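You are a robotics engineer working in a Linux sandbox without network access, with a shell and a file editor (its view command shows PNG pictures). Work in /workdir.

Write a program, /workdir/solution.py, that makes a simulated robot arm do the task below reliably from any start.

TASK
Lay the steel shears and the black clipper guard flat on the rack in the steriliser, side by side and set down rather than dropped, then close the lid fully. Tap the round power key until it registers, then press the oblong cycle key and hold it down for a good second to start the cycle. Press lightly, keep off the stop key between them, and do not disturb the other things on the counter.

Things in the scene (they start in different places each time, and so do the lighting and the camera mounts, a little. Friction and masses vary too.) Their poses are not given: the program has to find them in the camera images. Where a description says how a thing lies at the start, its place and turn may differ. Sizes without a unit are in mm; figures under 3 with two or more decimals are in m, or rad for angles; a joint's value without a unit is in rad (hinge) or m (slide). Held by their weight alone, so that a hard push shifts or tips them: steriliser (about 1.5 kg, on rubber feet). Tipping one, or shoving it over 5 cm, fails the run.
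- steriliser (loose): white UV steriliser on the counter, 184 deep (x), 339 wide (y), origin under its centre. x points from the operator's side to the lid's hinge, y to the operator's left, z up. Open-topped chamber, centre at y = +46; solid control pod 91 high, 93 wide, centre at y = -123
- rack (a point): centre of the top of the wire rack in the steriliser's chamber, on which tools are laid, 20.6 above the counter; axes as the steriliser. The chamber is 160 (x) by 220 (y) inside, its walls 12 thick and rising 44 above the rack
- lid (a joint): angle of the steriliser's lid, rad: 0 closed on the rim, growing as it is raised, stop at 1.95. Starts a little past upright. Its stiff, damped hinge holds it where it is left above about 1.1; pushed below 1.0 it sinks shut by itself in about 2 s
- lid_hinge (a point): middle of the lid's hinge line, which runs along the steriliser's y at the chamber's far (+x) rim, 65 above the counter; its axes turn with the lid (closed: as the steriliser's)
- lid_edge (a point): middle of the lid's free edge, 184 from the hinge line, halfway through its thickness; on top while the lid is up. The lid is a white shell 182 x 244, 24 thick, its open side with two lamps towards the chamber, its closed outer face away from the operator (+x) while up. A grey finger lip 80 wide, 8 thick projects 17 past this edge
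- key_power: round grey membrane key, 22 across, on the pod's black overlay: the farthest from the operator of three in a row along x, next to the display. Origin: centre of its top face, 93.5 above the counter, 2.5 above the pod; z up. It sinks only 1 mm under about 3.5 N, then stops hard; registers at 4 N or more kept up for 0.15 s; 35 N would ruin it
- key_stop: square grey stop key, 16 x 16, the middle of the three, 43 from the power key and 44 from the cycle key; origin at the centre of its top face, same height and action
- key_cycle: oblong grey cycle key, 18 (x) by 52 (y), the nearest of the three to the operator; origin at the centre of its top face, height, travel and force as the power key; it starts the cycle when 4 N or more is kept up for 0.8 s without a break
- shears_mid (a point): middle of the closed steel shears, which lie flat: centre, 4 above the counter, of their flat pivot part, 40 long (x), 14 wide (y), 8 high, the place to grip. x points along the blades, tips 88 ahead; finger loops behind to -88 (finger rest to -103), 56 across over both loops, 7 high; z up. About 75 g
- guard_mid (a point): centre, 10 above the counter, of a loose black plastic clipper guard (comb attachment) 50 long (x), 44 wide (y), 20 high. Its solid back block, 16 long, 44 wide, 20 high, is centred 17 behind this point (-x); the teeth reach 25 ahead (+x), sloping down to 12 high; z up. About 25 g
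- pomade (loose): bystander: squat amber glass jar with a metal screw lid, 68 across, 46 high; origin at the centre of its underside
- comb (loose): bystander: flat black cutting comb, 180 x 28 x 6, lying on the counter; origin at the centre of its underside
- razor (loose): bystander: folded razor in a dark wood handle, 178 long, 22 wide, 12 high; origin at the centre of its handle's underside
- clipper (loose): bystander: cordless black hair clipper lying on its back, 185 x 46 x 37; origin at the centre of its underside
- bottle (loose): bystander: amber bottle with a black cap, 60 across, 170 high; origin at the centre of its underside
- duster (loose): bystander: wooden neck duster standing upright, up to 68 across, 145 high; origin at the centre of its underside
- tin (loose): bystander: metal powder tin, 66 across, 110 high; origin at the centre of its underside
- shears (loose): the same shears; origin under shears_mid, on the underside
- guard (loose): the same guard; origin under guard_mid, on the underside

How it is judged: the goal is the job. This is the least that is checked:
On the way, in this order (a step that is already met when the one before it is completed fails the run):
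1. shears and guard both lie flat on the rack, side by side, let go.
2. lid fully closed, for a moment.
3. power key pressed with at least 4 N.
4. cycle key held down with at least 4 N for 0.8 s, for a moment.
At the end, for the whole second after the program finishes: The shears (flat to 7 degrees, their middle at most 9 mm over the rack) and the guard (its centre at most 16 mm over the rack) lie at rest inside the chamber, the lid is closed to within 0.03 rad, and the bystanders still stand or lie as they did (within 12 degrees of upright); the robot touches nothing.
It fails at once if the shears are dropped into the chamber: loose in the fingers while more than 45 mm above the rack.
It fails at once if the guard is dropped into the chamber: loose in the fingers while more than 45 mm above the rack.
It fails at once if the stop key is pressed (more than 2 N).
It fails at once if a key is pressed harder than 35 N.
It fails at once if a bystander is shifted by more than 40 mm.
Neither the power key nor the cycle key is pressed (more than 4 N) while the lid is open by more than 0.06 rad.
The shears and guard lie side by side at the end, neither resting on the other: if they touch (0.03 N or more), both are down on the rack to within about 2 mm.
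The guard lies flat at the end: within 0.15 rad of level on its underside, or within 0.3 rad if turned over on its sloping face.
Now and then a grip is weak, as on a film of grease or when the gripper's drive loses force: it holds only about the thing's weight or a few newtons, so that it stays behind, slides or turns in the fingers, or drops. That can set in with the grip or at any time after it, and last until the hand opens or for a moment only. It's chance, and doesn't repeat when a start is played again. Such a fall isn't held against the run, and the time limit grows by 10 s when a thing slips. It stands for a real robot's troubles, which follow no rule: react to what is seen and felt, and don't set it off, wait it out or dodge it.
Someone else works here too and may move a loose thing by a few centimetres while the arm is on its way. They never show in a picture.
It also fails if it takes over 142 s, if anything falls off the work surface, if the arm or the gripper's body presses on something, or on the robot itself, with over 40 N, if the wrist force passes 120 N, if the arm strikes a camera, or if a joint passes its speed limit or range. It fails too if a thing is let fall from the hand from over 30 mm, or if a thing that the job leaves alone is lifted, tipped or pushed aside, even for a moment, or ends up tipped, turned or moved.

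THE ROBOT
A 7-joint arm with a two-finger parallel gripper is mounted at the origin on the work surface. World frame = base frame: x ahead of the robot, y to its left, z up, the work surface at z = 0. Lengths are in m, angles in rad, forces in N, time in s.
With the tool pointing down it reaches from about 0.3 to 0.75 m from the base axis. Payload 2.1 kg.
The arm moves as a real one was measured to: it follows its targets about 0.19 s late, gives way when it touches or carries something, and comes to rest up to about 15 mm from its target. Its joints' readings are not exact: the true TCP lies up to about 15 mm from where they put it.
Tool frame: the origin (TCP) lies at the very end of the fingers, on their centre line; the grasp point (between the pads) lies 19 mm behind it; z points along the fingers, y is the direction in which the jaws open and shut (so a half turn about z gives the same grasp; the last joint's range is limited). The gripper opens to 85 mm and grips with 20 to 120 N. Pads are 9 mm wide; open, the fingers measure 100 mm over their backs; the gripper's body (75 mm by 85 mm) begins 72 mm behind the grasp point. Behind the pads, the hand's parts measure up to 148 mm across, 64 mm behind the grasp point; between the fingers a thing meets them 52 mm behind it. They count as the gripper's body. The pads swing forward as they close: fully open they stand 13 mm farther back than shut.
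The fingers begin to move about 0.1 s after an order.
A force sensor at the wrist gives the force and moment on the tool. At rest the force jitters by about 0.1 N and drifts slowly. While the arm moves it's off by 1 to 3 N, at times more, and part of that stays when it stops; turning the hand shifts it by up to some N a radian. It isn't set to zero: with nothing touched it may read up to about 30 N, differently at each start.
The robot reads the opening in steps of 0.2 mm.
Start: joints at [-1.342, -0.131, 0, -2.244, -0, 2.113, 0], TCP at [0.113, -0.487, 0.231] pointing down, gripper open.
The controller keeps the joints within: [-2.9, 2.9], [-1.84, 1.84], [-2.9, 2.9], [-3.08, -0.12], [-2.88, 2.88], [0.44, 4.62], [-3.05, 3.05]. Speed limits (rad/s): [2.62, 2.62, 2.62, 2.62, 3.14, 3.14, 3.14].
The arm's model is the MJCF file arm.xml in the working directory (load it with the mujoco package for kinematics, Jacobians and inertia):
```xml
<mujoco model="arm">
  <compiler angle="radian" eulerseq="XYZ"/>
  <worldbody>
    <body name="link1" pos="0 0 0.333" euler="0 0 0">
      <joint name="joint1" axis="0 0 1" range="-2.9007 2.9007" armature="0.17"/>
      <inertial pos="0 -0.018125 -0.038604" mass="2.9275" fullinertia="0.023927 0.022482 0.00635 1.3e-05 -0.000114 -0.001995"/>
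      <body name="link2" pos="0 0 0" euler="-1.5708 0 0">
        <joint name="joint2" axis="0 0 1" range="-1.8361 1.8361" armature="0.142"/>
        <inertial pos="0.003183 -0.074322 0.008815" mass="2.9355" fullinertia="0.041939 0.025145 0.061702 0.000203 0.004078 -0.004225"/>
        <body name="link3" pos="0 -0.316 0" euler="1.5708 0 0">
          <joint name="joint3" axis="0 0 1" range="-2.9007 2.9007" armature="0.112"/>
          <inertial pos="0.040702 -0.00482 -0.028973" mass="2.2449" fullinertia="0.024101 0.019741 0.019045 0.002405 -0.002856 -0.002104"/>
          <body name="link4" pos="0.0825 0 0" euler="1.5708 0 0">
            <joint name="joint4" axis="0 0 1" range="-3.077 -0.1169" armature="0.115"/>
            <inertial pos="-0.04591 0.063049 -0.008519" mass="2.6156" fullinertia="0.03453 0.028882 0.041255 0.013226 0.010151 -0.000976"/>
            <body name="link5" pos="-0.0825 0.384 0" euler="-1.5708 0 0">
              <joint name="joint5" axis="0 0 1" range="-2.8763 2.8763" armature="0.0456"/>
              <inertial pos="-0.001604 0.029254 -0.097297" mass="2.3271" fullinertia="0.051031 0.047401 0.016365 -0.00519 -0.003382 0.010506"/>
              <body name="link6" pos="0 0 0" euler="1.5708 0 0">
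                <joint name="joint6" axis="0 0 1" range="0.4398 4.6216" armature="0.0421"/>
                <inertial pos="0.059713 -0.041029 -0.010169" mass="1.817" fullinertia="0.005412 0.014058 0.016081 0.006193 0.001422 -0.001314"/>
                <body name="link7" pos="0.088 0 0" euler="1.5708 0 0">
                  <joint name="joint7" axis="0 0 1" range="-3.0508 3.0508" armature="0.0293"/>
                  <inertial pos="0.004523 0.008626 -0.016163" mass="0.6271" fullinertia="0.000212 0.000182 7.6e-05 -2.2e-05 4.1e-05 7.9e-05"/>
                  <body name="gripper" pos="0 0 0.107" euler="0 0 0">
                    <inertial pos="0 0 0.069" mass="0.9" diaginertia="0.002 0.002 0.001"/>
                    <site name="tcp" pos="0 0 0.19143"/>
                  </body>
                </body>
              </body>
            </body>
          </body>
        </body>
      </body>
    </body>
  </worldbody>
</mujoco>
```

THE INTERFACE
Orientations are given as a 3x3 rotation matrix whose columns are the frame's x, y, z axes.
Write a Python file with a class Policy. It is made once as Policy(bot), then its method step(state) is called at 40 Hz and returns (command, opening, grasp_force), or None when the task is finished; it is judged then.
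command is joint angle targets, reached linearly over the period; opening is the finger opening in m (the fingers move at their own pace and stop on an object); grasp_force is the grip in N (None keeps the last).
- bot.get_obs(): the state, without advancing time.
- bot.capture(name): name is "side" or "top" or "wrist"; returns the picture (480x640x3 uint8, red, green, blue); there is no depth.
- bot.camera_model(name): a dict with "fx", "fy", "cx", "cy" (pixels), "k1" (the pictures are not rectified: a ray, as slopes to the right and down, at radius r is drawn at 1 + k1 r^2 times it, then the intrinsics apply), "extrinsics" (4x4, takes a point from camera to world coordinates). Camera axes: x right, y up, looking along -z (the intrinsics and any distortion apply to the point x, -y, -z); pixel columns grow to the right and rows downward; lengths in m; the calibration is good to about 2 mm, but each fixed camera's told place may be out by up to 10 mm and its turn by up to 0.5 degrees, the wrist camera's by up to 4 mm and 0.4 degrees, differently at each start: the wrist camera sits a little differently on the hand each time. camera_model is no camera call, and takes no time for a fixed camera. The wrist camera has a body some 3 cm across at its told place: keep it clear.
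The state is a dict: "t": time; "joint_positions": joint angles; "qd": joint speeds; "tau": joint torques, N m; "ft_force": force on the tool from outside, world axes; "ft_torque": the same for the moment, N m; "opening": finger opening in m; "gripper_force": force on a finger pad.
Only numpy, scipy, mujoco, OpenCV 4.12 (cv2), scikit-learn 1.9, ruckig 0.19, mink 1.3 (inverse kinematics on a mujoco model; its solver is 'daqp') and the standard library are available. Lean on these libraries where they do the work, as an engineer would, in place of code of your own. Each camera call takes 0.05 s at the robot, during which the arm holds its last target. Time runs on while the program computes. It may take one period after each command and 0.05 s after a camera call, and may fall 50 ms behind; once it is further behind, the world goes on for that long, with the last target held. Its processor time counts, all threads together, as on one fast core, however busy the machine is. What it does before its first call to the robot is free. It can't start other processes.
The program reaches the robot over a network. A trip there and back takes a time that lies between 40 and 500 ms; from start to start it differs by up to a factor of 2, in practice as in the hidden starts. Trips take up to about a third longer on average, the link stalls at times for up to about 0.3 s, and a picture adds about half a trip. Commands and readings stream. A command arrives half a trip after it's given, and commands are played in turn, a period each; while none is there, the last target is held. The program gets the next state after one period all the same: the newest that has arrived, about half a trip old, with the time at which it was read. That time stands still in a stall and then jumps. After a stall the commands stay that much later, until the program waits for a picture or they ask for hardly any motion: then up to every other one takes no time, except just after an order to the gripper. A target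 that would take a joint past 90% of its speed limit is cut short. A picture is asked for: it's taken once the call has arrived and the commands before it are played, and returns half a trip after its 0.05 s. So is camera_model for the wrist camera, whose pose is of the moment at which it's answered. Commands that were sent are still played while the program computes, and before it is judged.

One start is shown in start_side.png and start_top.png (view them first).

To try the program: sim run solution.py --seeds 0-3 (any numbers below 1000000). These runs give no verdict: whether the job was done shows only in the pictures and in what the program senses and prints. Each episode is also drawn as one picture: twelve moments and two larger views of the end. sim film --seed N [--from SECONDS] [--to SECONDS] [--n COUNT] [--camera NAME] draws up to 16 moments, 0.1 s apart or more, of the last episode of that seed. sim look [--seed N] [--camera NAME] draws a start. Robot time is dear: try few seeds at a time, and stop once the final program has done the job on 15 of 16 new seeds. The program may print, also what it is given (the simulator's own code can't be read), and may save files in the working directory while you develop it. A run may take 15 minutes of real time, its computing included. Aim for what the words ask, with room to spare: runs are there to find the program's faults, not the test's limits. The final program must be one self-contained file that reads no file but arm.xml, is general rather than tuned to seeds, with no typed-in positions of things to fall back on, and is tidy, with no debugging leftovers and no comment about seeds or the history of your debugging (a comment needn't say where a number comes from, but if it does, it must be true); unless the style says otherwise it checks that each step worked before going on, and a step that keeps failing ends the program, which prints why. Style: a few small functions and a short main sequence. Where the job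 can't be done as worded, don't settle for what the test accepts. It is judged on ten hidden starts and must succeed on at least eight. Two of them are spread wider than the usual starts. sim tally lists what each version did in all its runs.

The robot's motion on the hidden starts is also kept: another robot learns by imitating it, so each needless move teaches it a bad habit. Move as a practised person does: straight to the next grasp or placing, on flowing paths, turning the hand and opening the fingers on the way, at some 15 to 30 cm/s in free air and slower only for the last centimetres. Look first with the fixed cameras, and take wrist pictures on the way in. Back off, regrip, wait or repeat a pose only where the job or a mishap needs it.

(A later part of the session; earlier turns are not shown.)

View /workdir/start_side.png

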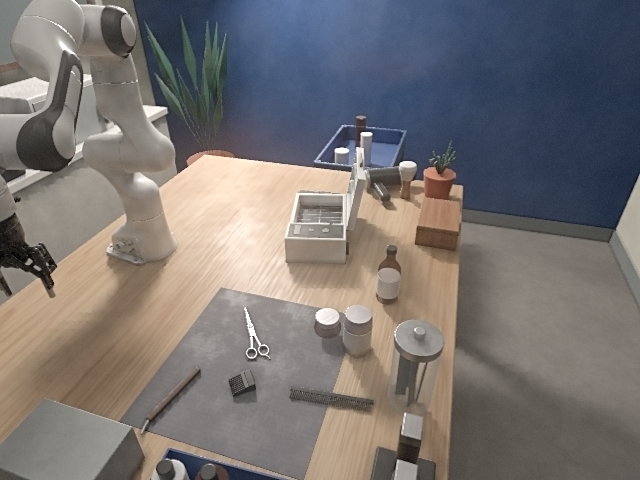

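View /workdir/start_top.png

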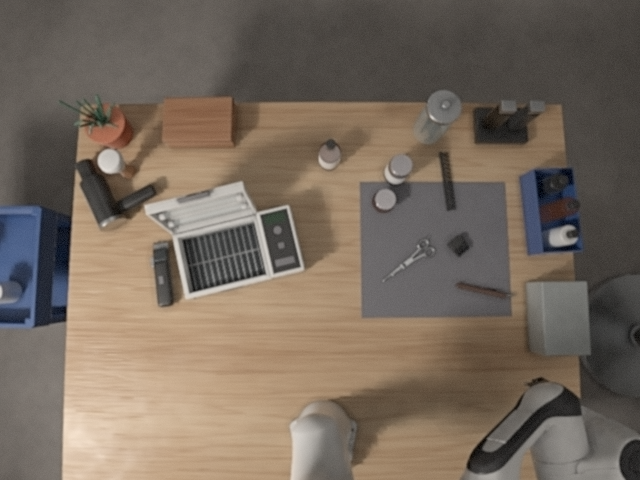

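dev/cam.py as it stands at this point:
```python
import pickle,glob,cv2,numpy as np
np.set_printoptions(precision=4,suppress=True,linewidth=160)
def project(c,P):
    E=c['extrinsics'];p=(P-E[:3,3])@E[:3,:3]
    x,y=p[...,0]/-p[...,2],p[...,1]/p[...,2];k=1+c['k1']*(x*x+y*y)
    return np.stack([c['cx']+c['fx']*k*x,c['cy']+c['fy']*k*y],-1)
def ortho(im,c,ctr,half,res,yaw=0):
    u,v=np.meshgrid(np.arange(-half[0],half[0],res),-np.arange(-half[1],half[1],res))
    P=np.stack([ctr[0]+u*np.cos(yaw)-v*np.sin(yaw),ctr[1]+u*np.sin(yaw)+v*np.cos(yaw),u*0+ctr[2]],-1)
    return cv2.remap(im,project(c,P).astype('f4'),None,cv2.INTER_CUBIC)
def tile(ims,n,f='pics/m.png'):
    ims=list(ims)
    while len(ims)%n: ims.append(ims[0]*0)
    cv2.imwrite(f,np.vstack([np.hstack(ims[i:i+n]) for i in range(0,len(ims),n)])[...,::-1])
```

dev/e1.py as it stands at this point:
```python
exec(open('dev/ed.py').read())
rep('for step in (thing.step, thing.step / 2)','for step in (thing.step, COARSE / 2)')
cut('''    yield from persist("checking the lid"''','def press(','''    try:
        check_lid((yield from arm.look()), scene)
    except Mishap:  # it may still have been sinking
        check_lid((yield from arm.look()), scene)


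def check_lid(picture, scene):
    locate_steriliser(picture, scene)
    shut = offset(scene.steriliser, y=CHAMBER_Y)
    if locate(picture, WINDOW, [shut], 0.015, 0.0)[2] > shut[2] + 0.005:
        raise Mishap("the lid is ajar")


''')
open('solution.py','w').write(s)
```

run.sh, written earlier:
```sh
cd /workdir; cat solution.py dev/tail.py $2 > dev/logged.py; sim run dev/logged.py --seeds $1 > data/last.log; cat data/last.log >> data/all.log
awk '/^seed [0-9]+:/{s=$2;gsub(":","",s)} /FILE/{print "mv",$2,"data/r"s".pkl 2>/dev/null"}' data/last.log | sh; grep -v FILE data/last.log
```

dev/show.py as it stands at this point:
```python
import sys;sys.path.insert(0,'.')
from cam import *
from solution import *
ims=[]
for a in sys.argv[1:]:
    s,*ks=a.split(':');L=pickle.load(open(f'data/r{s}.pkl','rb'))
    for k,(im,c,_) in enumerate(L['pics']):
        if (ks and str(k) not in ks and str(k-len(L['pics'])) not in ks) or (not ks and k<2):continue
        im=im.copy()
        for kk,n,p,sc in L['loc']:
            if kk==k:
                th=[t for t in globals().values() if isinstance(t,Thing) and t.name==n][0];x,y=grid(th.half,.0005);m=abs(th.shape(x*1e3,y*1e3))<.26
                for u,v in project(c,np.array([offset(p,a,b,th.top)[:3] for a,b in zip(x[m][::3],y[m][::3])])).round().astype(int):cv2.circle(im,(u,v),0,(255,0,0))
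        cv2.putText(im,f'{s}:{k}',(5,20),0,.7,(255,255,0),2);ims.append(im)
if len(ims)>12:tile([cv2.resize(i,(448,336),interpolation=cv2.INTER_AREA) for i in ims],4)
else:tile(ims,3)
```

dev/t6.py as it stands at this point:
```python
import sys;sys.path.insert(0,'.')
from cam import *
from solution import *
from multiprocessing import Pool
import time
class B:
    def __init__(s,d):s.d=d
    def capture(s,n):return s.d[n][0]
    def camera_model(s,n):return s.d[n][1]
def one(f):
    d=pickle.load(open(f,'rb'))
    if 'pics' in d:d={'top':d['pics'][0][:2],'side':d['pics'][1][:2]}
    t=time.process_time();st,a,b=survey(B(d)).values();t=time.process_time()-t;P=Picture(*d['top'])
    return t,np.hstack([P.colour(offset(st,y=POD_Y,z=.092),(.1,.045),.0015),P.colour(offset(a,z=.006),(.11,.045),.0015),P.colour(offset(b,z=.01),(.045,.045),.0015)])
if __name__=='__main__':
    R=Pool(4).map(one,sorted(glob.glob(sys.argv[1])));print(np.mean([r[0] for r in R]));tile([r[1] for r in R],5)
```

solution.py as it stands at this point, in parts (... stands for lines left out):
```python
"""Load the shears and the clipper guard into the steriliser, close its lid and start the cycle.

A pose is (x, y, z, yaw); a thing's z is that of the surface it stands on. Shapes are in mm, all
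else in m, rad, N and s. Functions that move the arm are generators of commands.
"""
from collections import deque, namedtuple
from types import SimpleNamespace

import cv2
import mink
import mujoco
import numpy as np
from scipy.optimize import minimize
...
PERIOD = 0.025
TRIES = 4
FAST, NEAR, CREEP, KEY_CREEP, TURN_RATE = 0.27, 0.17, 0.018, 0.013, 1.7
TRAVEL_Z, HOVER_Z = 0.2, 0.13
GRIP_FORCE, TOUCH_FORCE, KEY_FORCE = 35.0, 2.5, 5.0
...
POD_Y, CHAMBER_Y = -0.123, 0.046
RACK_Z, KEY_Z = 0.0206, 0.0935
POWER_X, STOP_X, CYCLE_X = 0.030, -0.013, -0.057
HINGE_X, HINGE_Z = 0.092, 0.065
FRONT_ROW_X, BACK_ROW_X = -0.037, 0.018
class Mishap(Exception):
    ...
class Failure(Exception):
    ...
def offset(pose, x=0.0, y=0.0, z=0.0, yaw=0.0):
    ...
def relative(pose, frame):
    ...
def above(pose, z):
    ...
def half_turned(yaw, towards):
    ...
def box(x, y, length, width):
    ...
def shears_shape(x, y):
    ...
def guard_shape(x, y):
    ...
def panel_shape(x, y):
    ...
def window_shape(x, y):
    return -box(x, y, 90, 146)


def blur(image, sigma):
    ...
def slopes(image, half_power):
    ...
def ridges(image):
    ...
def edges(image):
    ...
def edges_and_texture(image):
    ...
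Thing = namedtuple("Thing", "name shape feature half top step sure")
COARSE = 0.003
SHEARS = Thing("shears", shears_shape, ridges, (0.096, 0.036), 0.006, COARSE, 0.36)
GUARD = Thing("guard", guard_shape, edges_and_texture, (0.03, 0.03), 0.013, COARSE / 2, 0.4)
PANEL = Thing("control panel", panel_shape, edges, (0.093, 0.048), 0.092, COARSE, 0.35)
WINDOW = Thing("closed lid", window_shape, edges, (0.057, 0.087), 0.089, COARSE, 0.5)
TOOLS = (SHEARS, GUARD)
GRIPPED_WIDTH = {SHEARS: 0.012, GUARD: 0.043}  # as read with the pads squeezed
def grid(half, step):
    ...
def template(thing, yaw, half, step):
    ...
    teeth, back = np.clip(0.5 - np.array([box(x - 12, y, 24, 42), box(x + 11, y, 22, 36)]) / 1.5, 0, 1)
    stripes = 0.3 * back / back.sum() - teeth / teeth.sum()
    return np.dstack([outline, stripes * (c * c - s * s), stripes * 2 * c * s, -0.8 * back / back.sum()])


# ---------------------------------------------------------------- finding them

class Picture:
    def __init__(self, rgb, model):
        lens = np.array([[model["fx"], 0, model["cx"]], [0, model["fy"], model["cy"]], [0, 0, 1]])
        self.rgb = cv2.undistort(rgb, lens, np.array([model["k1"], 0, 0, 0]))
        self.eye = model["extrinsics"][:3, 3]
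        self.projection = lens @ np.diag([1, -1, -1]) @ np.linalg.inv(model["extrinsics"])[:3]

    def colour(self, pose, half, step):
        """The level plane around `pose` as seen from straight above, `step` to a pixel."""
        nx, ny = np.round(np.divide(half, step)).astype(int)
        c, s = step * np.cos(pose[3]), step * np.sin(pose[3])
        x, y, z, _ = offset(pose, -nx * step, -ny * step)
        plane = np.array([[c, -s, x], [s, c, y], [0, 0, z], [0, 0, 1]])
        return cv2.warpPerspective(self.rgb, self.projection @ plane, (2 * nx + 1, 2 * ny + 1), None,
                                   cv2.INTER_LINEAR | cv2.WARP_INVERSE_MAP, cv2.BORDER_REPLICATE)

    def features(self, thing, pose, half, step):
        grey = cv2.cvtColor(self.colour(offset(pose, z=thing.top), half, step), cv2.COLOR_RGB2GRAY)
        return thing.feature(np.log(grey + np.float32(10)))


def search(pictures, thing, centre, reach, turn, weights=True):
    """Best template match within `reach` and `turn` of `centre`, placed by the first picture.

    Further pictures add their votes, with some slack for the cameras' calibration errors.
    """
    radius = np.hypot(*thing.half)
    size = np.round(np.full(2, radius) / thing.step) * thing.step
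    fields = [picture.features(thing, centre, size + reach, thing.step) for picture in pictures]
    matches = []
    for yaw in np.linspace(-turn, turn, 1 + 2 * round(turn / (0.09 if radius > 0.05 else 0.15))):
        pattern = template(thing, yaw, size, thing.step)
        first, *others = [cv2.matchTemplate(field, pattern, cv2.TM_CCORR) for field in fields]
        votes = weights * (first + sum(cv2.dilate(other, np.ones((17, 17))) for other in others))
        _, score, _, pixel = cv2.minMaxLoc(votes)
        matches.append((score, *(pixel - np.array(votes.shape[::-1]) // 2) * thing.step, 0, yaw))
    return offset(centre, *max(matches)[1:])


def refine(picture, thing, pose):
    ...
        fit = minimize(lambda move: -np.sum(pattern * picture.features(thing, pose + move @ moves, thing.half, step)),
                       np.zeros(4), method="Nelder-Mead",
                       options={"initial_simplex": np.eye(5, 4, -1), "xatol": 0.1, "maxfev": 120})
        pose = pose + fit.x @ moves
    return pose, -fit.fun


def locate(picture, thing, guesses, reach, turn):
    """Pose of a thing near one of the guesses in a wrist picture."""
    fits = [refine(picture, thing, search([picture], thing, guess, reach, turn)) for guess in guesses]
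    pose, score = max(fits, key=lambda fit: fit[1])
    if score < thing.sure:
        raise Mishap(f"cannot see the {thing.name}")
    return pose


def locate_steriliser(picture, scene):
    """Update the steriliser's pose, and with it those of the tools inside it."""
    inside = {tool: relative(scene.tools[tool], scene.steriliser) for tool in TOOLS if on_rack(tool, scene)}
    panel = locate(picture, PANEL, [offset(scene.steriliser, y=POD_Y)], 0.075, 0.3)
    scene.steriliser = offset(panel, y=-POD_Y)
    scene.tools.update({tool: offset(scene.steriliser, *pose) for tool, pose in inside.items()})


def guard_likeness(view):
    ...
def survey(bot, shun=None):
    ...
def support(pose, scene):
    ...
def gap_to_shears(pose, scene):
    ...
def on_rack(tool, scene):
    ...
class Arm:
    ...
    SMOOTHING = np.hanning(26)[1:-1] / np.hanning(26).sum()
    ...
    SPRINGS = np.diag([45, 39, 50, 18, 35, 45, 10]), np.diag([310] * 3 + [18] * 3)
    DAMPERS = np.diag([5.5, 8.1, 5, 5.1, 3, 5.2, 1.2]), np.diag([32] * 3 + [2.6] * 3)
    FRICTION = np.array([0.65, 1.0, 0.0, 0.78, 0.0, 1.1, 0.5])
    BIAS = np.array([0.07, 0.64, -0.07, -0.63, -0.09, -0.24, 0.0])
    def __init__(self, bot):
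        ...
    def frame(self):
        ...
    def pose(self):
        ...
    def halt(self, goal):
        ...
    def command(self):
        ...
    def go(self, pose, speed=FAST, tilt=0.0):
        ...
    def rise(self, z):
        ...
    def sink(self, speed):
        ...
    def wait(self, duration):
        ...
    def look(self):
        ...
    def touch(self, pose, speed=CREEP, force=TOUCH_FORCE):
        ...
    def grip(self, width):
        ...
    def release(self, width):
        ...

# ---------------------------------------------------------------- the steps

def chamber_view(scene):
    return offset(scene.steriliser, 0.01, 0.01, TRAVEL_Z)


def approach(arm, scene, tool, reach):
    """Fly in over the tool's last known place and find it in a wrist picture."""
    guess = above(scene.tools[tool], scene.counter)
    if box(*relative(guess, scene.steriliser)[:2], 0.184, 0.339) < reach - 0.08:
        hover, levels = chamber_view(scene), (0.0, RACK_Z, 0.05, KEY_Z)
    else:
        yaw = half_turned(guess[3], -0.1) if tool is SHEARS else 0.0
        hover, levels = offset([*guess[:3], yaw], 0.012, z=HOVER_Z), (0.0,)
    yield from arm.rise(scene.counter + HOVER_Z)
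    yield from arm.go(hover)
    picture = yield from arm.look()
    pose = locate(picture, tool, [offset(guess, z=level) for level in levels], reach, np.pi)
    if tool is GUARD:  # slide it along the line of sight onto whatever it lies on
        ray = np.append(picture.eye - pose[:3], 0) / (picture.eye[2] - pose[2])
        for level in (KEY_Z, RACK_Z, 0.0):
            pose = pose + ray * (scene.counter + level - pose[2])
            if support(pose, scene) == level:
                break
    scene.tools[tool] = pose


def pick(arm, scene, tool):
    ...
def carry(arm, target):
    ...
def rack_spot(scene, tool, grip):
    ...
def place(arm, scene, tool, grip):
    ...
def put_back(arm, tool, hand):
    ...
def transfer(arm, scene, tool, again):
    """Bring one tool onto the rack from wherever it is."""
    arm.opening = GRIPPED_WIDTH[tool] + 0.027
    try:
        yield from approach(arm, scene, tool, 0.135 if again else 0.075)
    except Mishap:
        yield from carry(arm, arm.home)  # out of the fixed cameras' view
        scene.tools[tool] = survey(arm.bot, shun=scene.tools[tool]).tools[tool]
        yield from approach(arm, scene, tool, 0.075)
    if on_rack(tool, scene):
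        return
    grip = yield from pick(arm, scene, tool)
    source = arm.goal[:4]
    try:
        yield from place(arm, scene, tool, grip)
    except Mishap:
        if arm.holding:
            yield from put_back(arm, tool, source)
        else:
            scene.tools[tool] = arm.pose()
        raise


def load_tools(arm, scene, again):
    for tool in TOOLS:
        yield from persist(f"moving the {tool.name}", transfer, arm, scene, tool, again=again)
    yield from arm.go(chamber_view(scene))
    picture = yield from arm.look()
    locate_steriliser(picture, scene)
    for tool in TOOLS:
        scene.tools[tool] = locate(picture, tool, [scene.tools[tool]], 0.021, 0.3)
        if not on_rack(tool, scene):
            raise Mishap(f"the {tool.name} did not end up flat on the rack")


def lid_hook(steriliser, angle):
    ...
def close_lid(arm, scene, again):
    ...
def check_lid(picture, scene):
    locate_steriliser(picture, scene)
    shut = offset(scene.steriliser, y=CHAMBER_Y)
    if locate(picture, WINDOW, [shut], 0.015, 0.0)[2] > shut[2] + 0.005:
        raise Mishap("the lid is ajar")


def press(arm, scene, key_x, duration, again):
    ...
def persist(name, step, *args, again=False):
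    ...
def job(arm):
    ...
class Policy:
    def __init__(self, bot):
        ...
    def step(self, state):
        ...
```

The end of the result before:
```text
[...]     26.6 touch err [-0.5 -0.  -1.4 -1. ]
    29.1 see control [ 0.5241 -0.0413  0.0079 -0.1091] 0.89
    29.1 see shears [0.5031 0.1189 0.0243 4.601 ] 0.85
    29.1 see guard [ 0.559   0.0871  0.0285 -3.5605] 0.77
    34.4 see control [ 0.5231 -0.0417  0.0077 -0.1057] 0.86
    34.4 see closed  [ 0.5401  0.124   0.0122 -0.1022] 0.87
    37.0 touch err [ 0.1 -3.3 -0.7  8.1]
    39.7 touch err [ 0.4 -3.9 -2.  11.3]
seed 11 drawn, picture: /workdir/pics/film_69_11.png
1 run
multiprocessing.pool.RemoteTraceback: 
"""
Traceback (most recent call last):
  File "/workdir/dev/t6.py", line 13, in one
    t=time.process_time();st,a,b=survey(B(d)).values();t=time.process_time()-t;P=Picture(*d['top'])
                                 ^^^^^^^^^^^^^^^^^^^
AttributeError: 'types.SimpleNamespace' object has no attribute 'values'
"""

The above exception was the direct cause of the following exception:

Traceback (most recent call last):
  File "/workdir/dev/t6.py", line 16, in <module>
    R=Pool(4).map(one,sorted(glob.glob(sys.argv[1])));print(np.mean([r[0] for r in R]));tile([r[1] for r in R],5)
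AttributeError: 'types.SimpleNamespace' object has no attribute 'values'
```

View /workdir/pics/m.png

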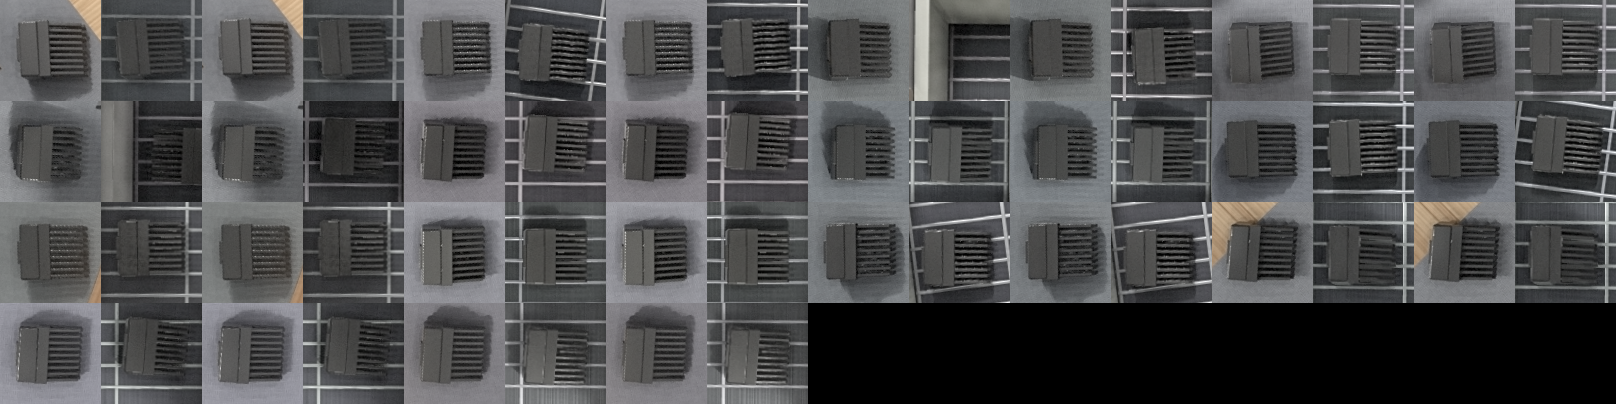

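```bash
cd /workdir; sed -i 's/st,a,b=survey(B(d)).values()/sc=survey(B(d));st=sc.steriliser;a,b=sc.tools.values()/' dev/t6.py; python - <<'E'
import sys;sys.path[:0]=['.','dev']
from cam import *
from solution import *
for dims in((90,150),(90,148),(88,150)):
    R=[]
    for s in range(1,15):
        L=pickle.load(open(f'data/r{s}.pkl','rb'));P=Picture(*L['pics'][7][:2]);g=offset([p for k,n,p,_ in L['loc'] if k==7][0],y=.169);th=WINDOW._replace(shape=lambda x,y:-box(x,y,*dims))
        p,sc=refine(P,th,search([P],th,g,.015,0));R.append([*relative(p,g)*1e3,sc])
    print(dims,np.mean(R,0),np.std(R,0))
E
sed -i 's/box(x, y, 90, 146)/box(x, y, 90, 148)/' solution.py
cat > dev/inject.sh <<'E'
# seed, which hold (1..), ticks after hold start, ticks long, extra opening
cat > dev/inj.py <<X
_P2=Policy
class Policy(_P2):
    n=0;k=0;h=False
    def step(s,st):
        r=_P2.step(s,st)
        if s.arm.holding and not s.h: s.n+=1;s.k=0;s.w=st['opening'];_p('hold',s.n,round(s.w,4))
        s.h=s.arm.holding;s.k+=1
        for n,a,b,e in $2:
            if r is not None and s.n==n and a<=s.k<a+b: r=(r[0],s.w+e,r[2])
        return r
X
sh dev/run.sh $1-$1 dev/inj.py | grep -v -E "see control|^1 run"
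E
sh dev/inject.sh 20 "[(1,2,30,.012),(3,45,12,.012)]"; sh dev/inject.sh 21 "[(1,45,12,.012),(3,150,12,.012)]"; python dev/show.py 20 21
```

View /workdir/pics/m.png

```text
(90, 150) [ 0.8624  0.2844 -2.6792  3.9403  0.8966] [0.651  0.3509 1.1239 2.4659 0.0142]
(90, 148) [ 0.5025 -0.5325 -0.6504  5.2302  0.8932] [0.6718 0.5103 1.1645 2.2715 0.0157]
(88, 150) [ 0.4445 -1.0816  0.075   4.4557  0.8664] [0.6723 0.3556 0.9657 1.9174 0.0158]
seed 20: ran (64.78 s, 3.49 s of it while the program computed)
  peaks (forces smoothed over 0.04 s; joint_speed as a share of its limit): {'wrist_N': 13.3, 'joint_speed': 0.62}; upsets: ['shears was moved 26 mm at 4.2 s']
  printed:
    5.6 see shears [ 0.4968 -0.4769  0.0101  0.0648] 0.97
    7.9 touch err [ 0.7  2.2 -3.6  4.2]
    9.4 hold 1 0.0113
    moving the shears: it slipped from the fingers; trying again
    13.6 see shears [ 0.4982 -0.4771  0.0111  0.0648] 0.99
    16.0 touch err [ 0.2  2.8 -4.6  2.2]
    17.5 hold 2 0.0113
    24.4 touch err [-0.1 -1.2 -3.7  0.2]
    28.5 see guard [ 0.3601 -0.2587  0.0106 -3.1434] 1.03
    31.1 hold 3 0.042
    moving the guard: it slipped from the fingers; trying again
    35.1 see guard [ 0.4348 -0.1591  0.0106  1.6043] 0.72
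    35.1 see guard [ 0.4355 -0.1464  0.0312  1.5757] 0.73
    35.1 see guard [ 0.4343 -0.1279  0.0606  1.5892] 0.67
    35.1 see guard [ 0.5512 -0.0356  0.1041  1.6441] 0.50
    40.7 hold 4 0.042
    46.6 touch err [ 0.5 -1.3 -2.4 -3.6]
    49.5 see shears [0.4479 0.1346 0.0242 1.6568] 0.82
    49.5 see guard [ 0.5073  0.1677  0.0329 -0.2538] 0.74
    55.0 see closed  [0.4819 0.1327 0.0087 0.0842] 0.89
    58.0 touch err [ 0.7 -1.5 -4.2  3.4]
    61.1 touch err [ 1.2 -1.4 -5.4  3.2]
seed 20 drawn, picture: /workdir/pics/film_70_20.png
seed 21: ran (64.1 s, 8.21 s of it while the program computed)
  peaks (forces smoothed over 0.04 s; joint_speed as a share of its limit): {'wrist_N': 28.06, 'joint_speed': 0.55}
  printed:
    5.0 see shears [ 0.5819 -0.2144  0.0077 -0.3391] 0.87
    7.0 touch err [-0.9  0.4 -2.5  2.4]
    8.3 hold 1 0.0113
    moving the shears: it slipped from the fingers; trying again
    12.2 see shears [0.5121 0.1028 0.0292 3.1168] 0.22
    20.2 see shears [ 0.5602 -0.0866  0.0062  0.1406] 0.79
    22.1 touch err [-0.6 -0.  -1.7  3. ]
    23.4 hold 2 0.0113
    28.5 touch err [-0.  -1.3 -1.8  0.5]
    33.6 see guard [ 0.4416 -0.5303  0.0084 -1.5886] 0.95
    36.5 hold 3 0.0423
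    moving the guard: it slipped from the fingers; trying again
    43.5 see guard [ 0.4583  0.3913  0.0084 -1.6386] 0.34
    43.5 see guard [0.5871 0.3728 0.029  3.0641] 0.51
    43.5 see guard [0.573  0.3608 0.0584 3.0566] 0.50
    43.5 see guard [ 0.5529  0.1204  0.1019 -1.6197] 0.40
    moving the guard: the fingers closed to 70 mm; trying again
    49.9 see guard [0.5984 0.3823 0.0084 3.0534] 0.47
    49.9 see guard [0.5886 0.3725 0.029  3.1062] 0.48
    49.9 see guard [0.5737 0.3606 0.0584 3.0506] 0.48
    49.9 see guard [0.7323 0.4856 0.1019 1.8098] 0.29
    moving the guard: the fingers got no firm hold; trying again
    58.2 see guard [0.599  0.3816 0.0084 3.0586] 0.48
    58.2 see guard [0.5885 0.3714 0.029  3.0669] 0.53
    58.2 see guard [0.5747 0.3595 0.0584 3.0804] 0.51
    58.2 see guard [0.7166 0.469  0.1019 1.5939] 0.36
    Stopped: moving the guard failed 4 times: the fingers closed to 70 mm
seed 21 drawn, picture: /workdir/pics/film_71_21.png
```

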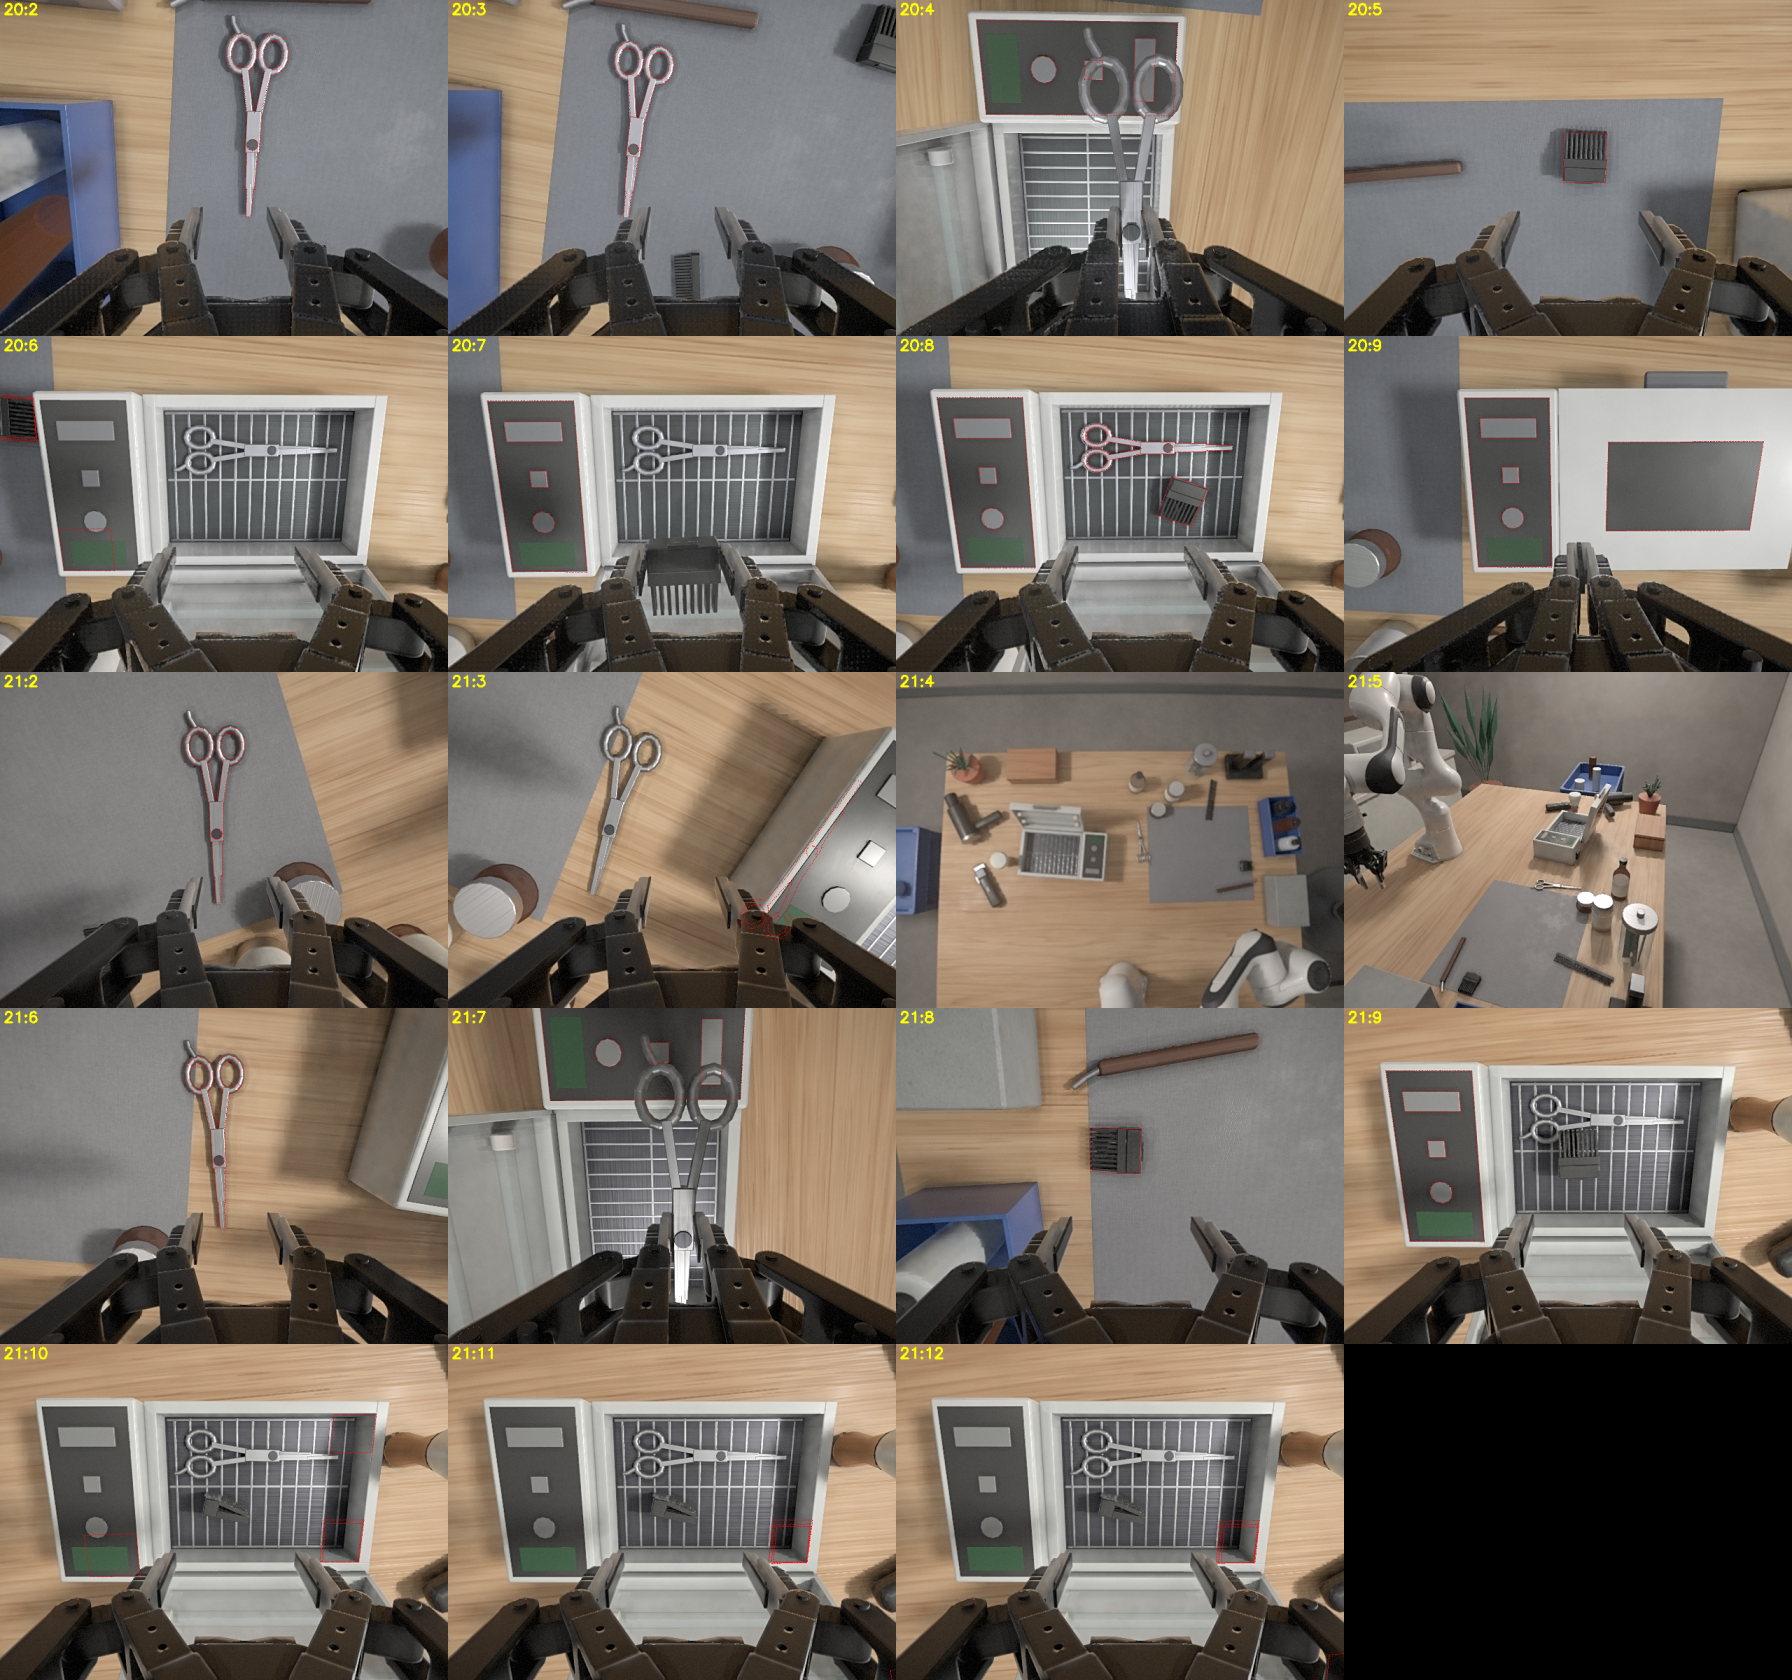

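```bash
cd /workdir; cat > dev/e1.py <<'E'
exec(open('dev/ed.py').read())
cut('class Picture','def search(','''class Picture:
    def __init__(self, rgb, model):
        lens = np.array([[model["fx"], 0, model["cx"]], [0, model["fy"], model["cy"]], [0, 0, 1]])
        self.eye = model["extrinsics"][:3, 3]
        self.projection = lens @ np.diag([1, -1, -1]) @ np.linalg.inv(model["extrinsics"])[:3]
        self.sharp = cv2.undistort(rgb, lens, np.array([model["k1"], 0, 0, 0]))
        self.soft = blur(self.sharp, 0.3 * COARSE * model["fx"] / self.eye[2])  # against aliasing

    def colour(self, pose, half, step):
        """The level plane around `pose` as seen from straight above, `step` to a pixel."""
        nx, ny = np.round(np.divide(half, step)).astype(int)
        c, s = step * np.cos(pose[3]), step * np.sin(pose[3])
        x, y, z, _ = offset(pose, -nx * step, -ny * step)
        mapping = self.projection @ [[c, -s, x], [s, c, y], [0, 0, z], [0, 0, 1]]
        return cv2.warpPerspective(self.sharp if step < COARSE else self.soft, mapping, (2 * nx + 1, 2 * ny + 1),
                                   None, cv2.INTER_LINEAR | cv2.WARP_INVERSE_MAP, cv2.BORDER_REPLICATE)

    def features(self, thing, pose, half, step):
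        grey = cv2.cvtColor(self.colour(offset(pose, z=thing.top), half, step), cv2.COLOR_RGB2GRAY)
        return thing.feature(np.log(grey + np.float32(10)))


''')
rep('''def locate(picture, thing, guesses, reach, turn):
    """Pose of a thing near one of the guesses in a wrist picture."""
    fits = [refine(picture, thing, search([picture], thing, guess, reach, turn)) for guess in guesses]''','''def locate(picture, thing, areas, turn=np.pi):
    """Pose of a thing in a wrist picture, within one of the areas given as (centre, reach)."""
    fits = [refine(picture, thing, search([picture], thing, *area, turn)) for area in areas]''')
rep('[offset(scene.steriliser, y=POD_Y)], 0.075, 0.3','[(offset(scene.steriliser, y=POD_Y), 0.075)], 0.3')
rep('[scene.tools[tool]], 0.021, 0.3','[(scene.tools[tool], 0.021)], 0.3')
rep('[shut], 0.015, 0.0','[(shut, 0.015)], 0.0')
cut('def approach(','def pick(','''def look_on_counter(arm, scene, tool, reach=0.075):
    """Fly in over the tool's last known place and find it in a wrist picture."""
    guess = above(scene.tools[tool], scene.counter)
    yaw = half_turned(guess[3], -0.1) if tool is SHEARS else 0.0
    yield from arm.go([*guess[:2], scene.counter + HOVER_Z, yaw])
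    return locate((yield from arm.look()), tool, [(guess, reach)])


def look_on_steriliser(arm, scene, tool):
    """Find a fallen tool on the rack, among the keys or, being long, leaning on the rim."""
    rack = offset(scene.steriliser, y=CHAMBER_Y, z=RACK_Z)
    areas = [(rack, (0.06, 0.09)), (offset(scene.steriliser, -0.025, POD_Y, KEY_Z), (0.06, 0.045))]
    if tool is SHEARS:
        areas.append((offset(rack, z=0.025), (0.075, 0.105)))
    yield from arm.go(chamber_view(scene))
    return locate((yield from arm.look()), tool, areas)


def find(arm, scene, tool, again):
    """Look where the tool was last; failing that, clear the fixed cameras' view and ask them."""
    yield from arm.rise(scene.counter + HOVER_Z)
    distance = box(*relative(scene.tools[tool], scene.steriliser)[:2], 0.184, 0.339)
    with suppress(Mishap):
        if distance > 0:
            return (yield from look_on_counter(arm, scene, tool, 0.135 if again else 0.075))
    with suppress(Mishap):
        if again and distance < 0.1:
            return (yield from look_on_steriliser(arm, scene, tool))
    yield from carry(arm, arm.home)
    scene.tools[tool] = survey(arm.bot, shun=scene.tools[tool]).tools[tool]
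    return (yield from look_on_counter(arm, scene, tool))


''')
cut('''    try:
        yield from approach(''','''    if on_rack(tool, scene):
        return''','''    scene.tools[tool] = yield from find(arm, scene, tool, again)
''')
rep('from types','from contextlib import suppress\nfrom types')
open('solution.py','w').write(s)
E
python dev/e1.py; cat > dev/t10.py <<'E'
import sys;sys.path[:0]=['.','dev']
from cam import *
from solution import *
from multiprocessing import Pool
def fit(P,th,g,r,t=3.14):return refine(P,th,search([P],th,g,r,t))
def one(s):
    L=pickle.load(open(f'data/r{s}.pkl','rb'));Ps=[Picture(*p[:2]) for p in L['pics']];loc={(k,n[:2]):p for k,n,p,_ in L['loc']};st=offset(loc[6,'co'],y=.123);rack=offset(st,y=.046,z=.0206);pod=offset(st,-.025,POD_Y,KEY_Z);o=[]
    for k,th,g,r in((2,SHEARS,above(loc[2,'sh'],0)+[.001,.001,0,.04],.135),(4,GUARD,loc[4,'gu']+[0,0,0,.07],.135),(3,PANEL,loc[3,'co']+[0,0,0,.05],.075),(6,SHEARS,rack,(.06,.09)),(6,GUARD,rack,(.06,.09))):
        p,sc=fit(Ps[k],th,g,r,.3 if th is PANEL else 3.14);o+=[sc,np.linalg.norm((p-loc[k,th.name[:2]])[:2])*1e3]
    o+=[fit(Ps[k],th,g,r)[1] for k,th,g,r in((3,GUARD,rack,(.06,.09)),(6,GUARD,pod,(.06,.045)),(6,SHEARS,pod,(.06,.045)),(4,SHEARS,loc[4,'gu'],.135))]
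    return o
if __name__=='__main__':
    np.set_printoptions(precision=2);print(np.array(Pool(4).map(one,range(1,15))))
    L=pickle.load(open('data/r21.pkl','rb'));print(fit(Picture(*L['pics'][3][:2]),SHEARS,(.53,-.01,.008,.4),.135))
E
python dev/t10.py; python dev/t6.py 'data/[sr][0-9]*.pkl'
```

View /workdir/pics/m.png

```text
[[  0.93   0.09   0.94   9.3    0.54   0.04   0.89   0.01   0.77   2.56   0.37   0.4    0.26   0.18]
 [  0.76   1.9    0.98   2.72   0.88   0.02   0.82   0.03   0.66  12.45   0.33   0.38   0.27   0.14]
 [  0.82   0.09   1.04   0.73   0.87   0.03   0.85   0.03   0.64   8.54   0.34   0.38   0.27   0.21]
 [  0.81   0.14   1.02   0.97   0.85   0.02   0.84   1.27   0.82   9.81   0.31   0.39   0.28   0.11]
 [  0.73   0.09   0.7    6.26   0.85   0.09   0.9    0.15   0.51   9.06   0.31   0.37   0.24   0.14]
 [  0.85   0.36   1.11   1.68   0.84   0.01   0.84   0.03   0.8    2.4    0.29   0.38   0.26   0.19]
 [  0.82   0.22   0.87   3.51   0.74   0.02   0.82   0.03   0.77   2.09   0.31   0.36   0.26   0.19]
 [  0.87   0.04   0.95   3.54   0.88   0.08   0.85   0.02   0.7    1.59   0.26   0.37   0.26   0.17]
 [  0.19 127.46   0.91   0.98   0.66   0.08   0.9    0.04   0.72   7.56   0.33   0.42   0.26   0.18]
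 [  0.79   0.02   1.     0.44   0.87   0.03   0.85   0.03   0.99   1.27   0.22   0.39   0.25   0.15]
 [  0.85   0.03   0.9    1.16   0.85   0.08   0.85   1.02   0.76   0.29   0.29   0.35   0.25   0.2 ]
 [  0.96   0.02   1.04   1.05   0.54   0.02   0.82   0.03   0.67   1.58   0.32   0.37   0.24   0.22]
 [  0.63   2.06   1.12   0.89   0.65   0.04   0.88   0.05   0.78   2.66   0.35   0.46   0.19   0.16]
 [  0.89   0.05   0.98   1.22   0.54   0.05   0.9    0.01   0.92   1.64   0.39   0.41   0.24   0.17]]
(array([ 0.56, -0.09,  0.01,  0.14]), np.float64(0.7861148715019226))
0.6217871430166667
```

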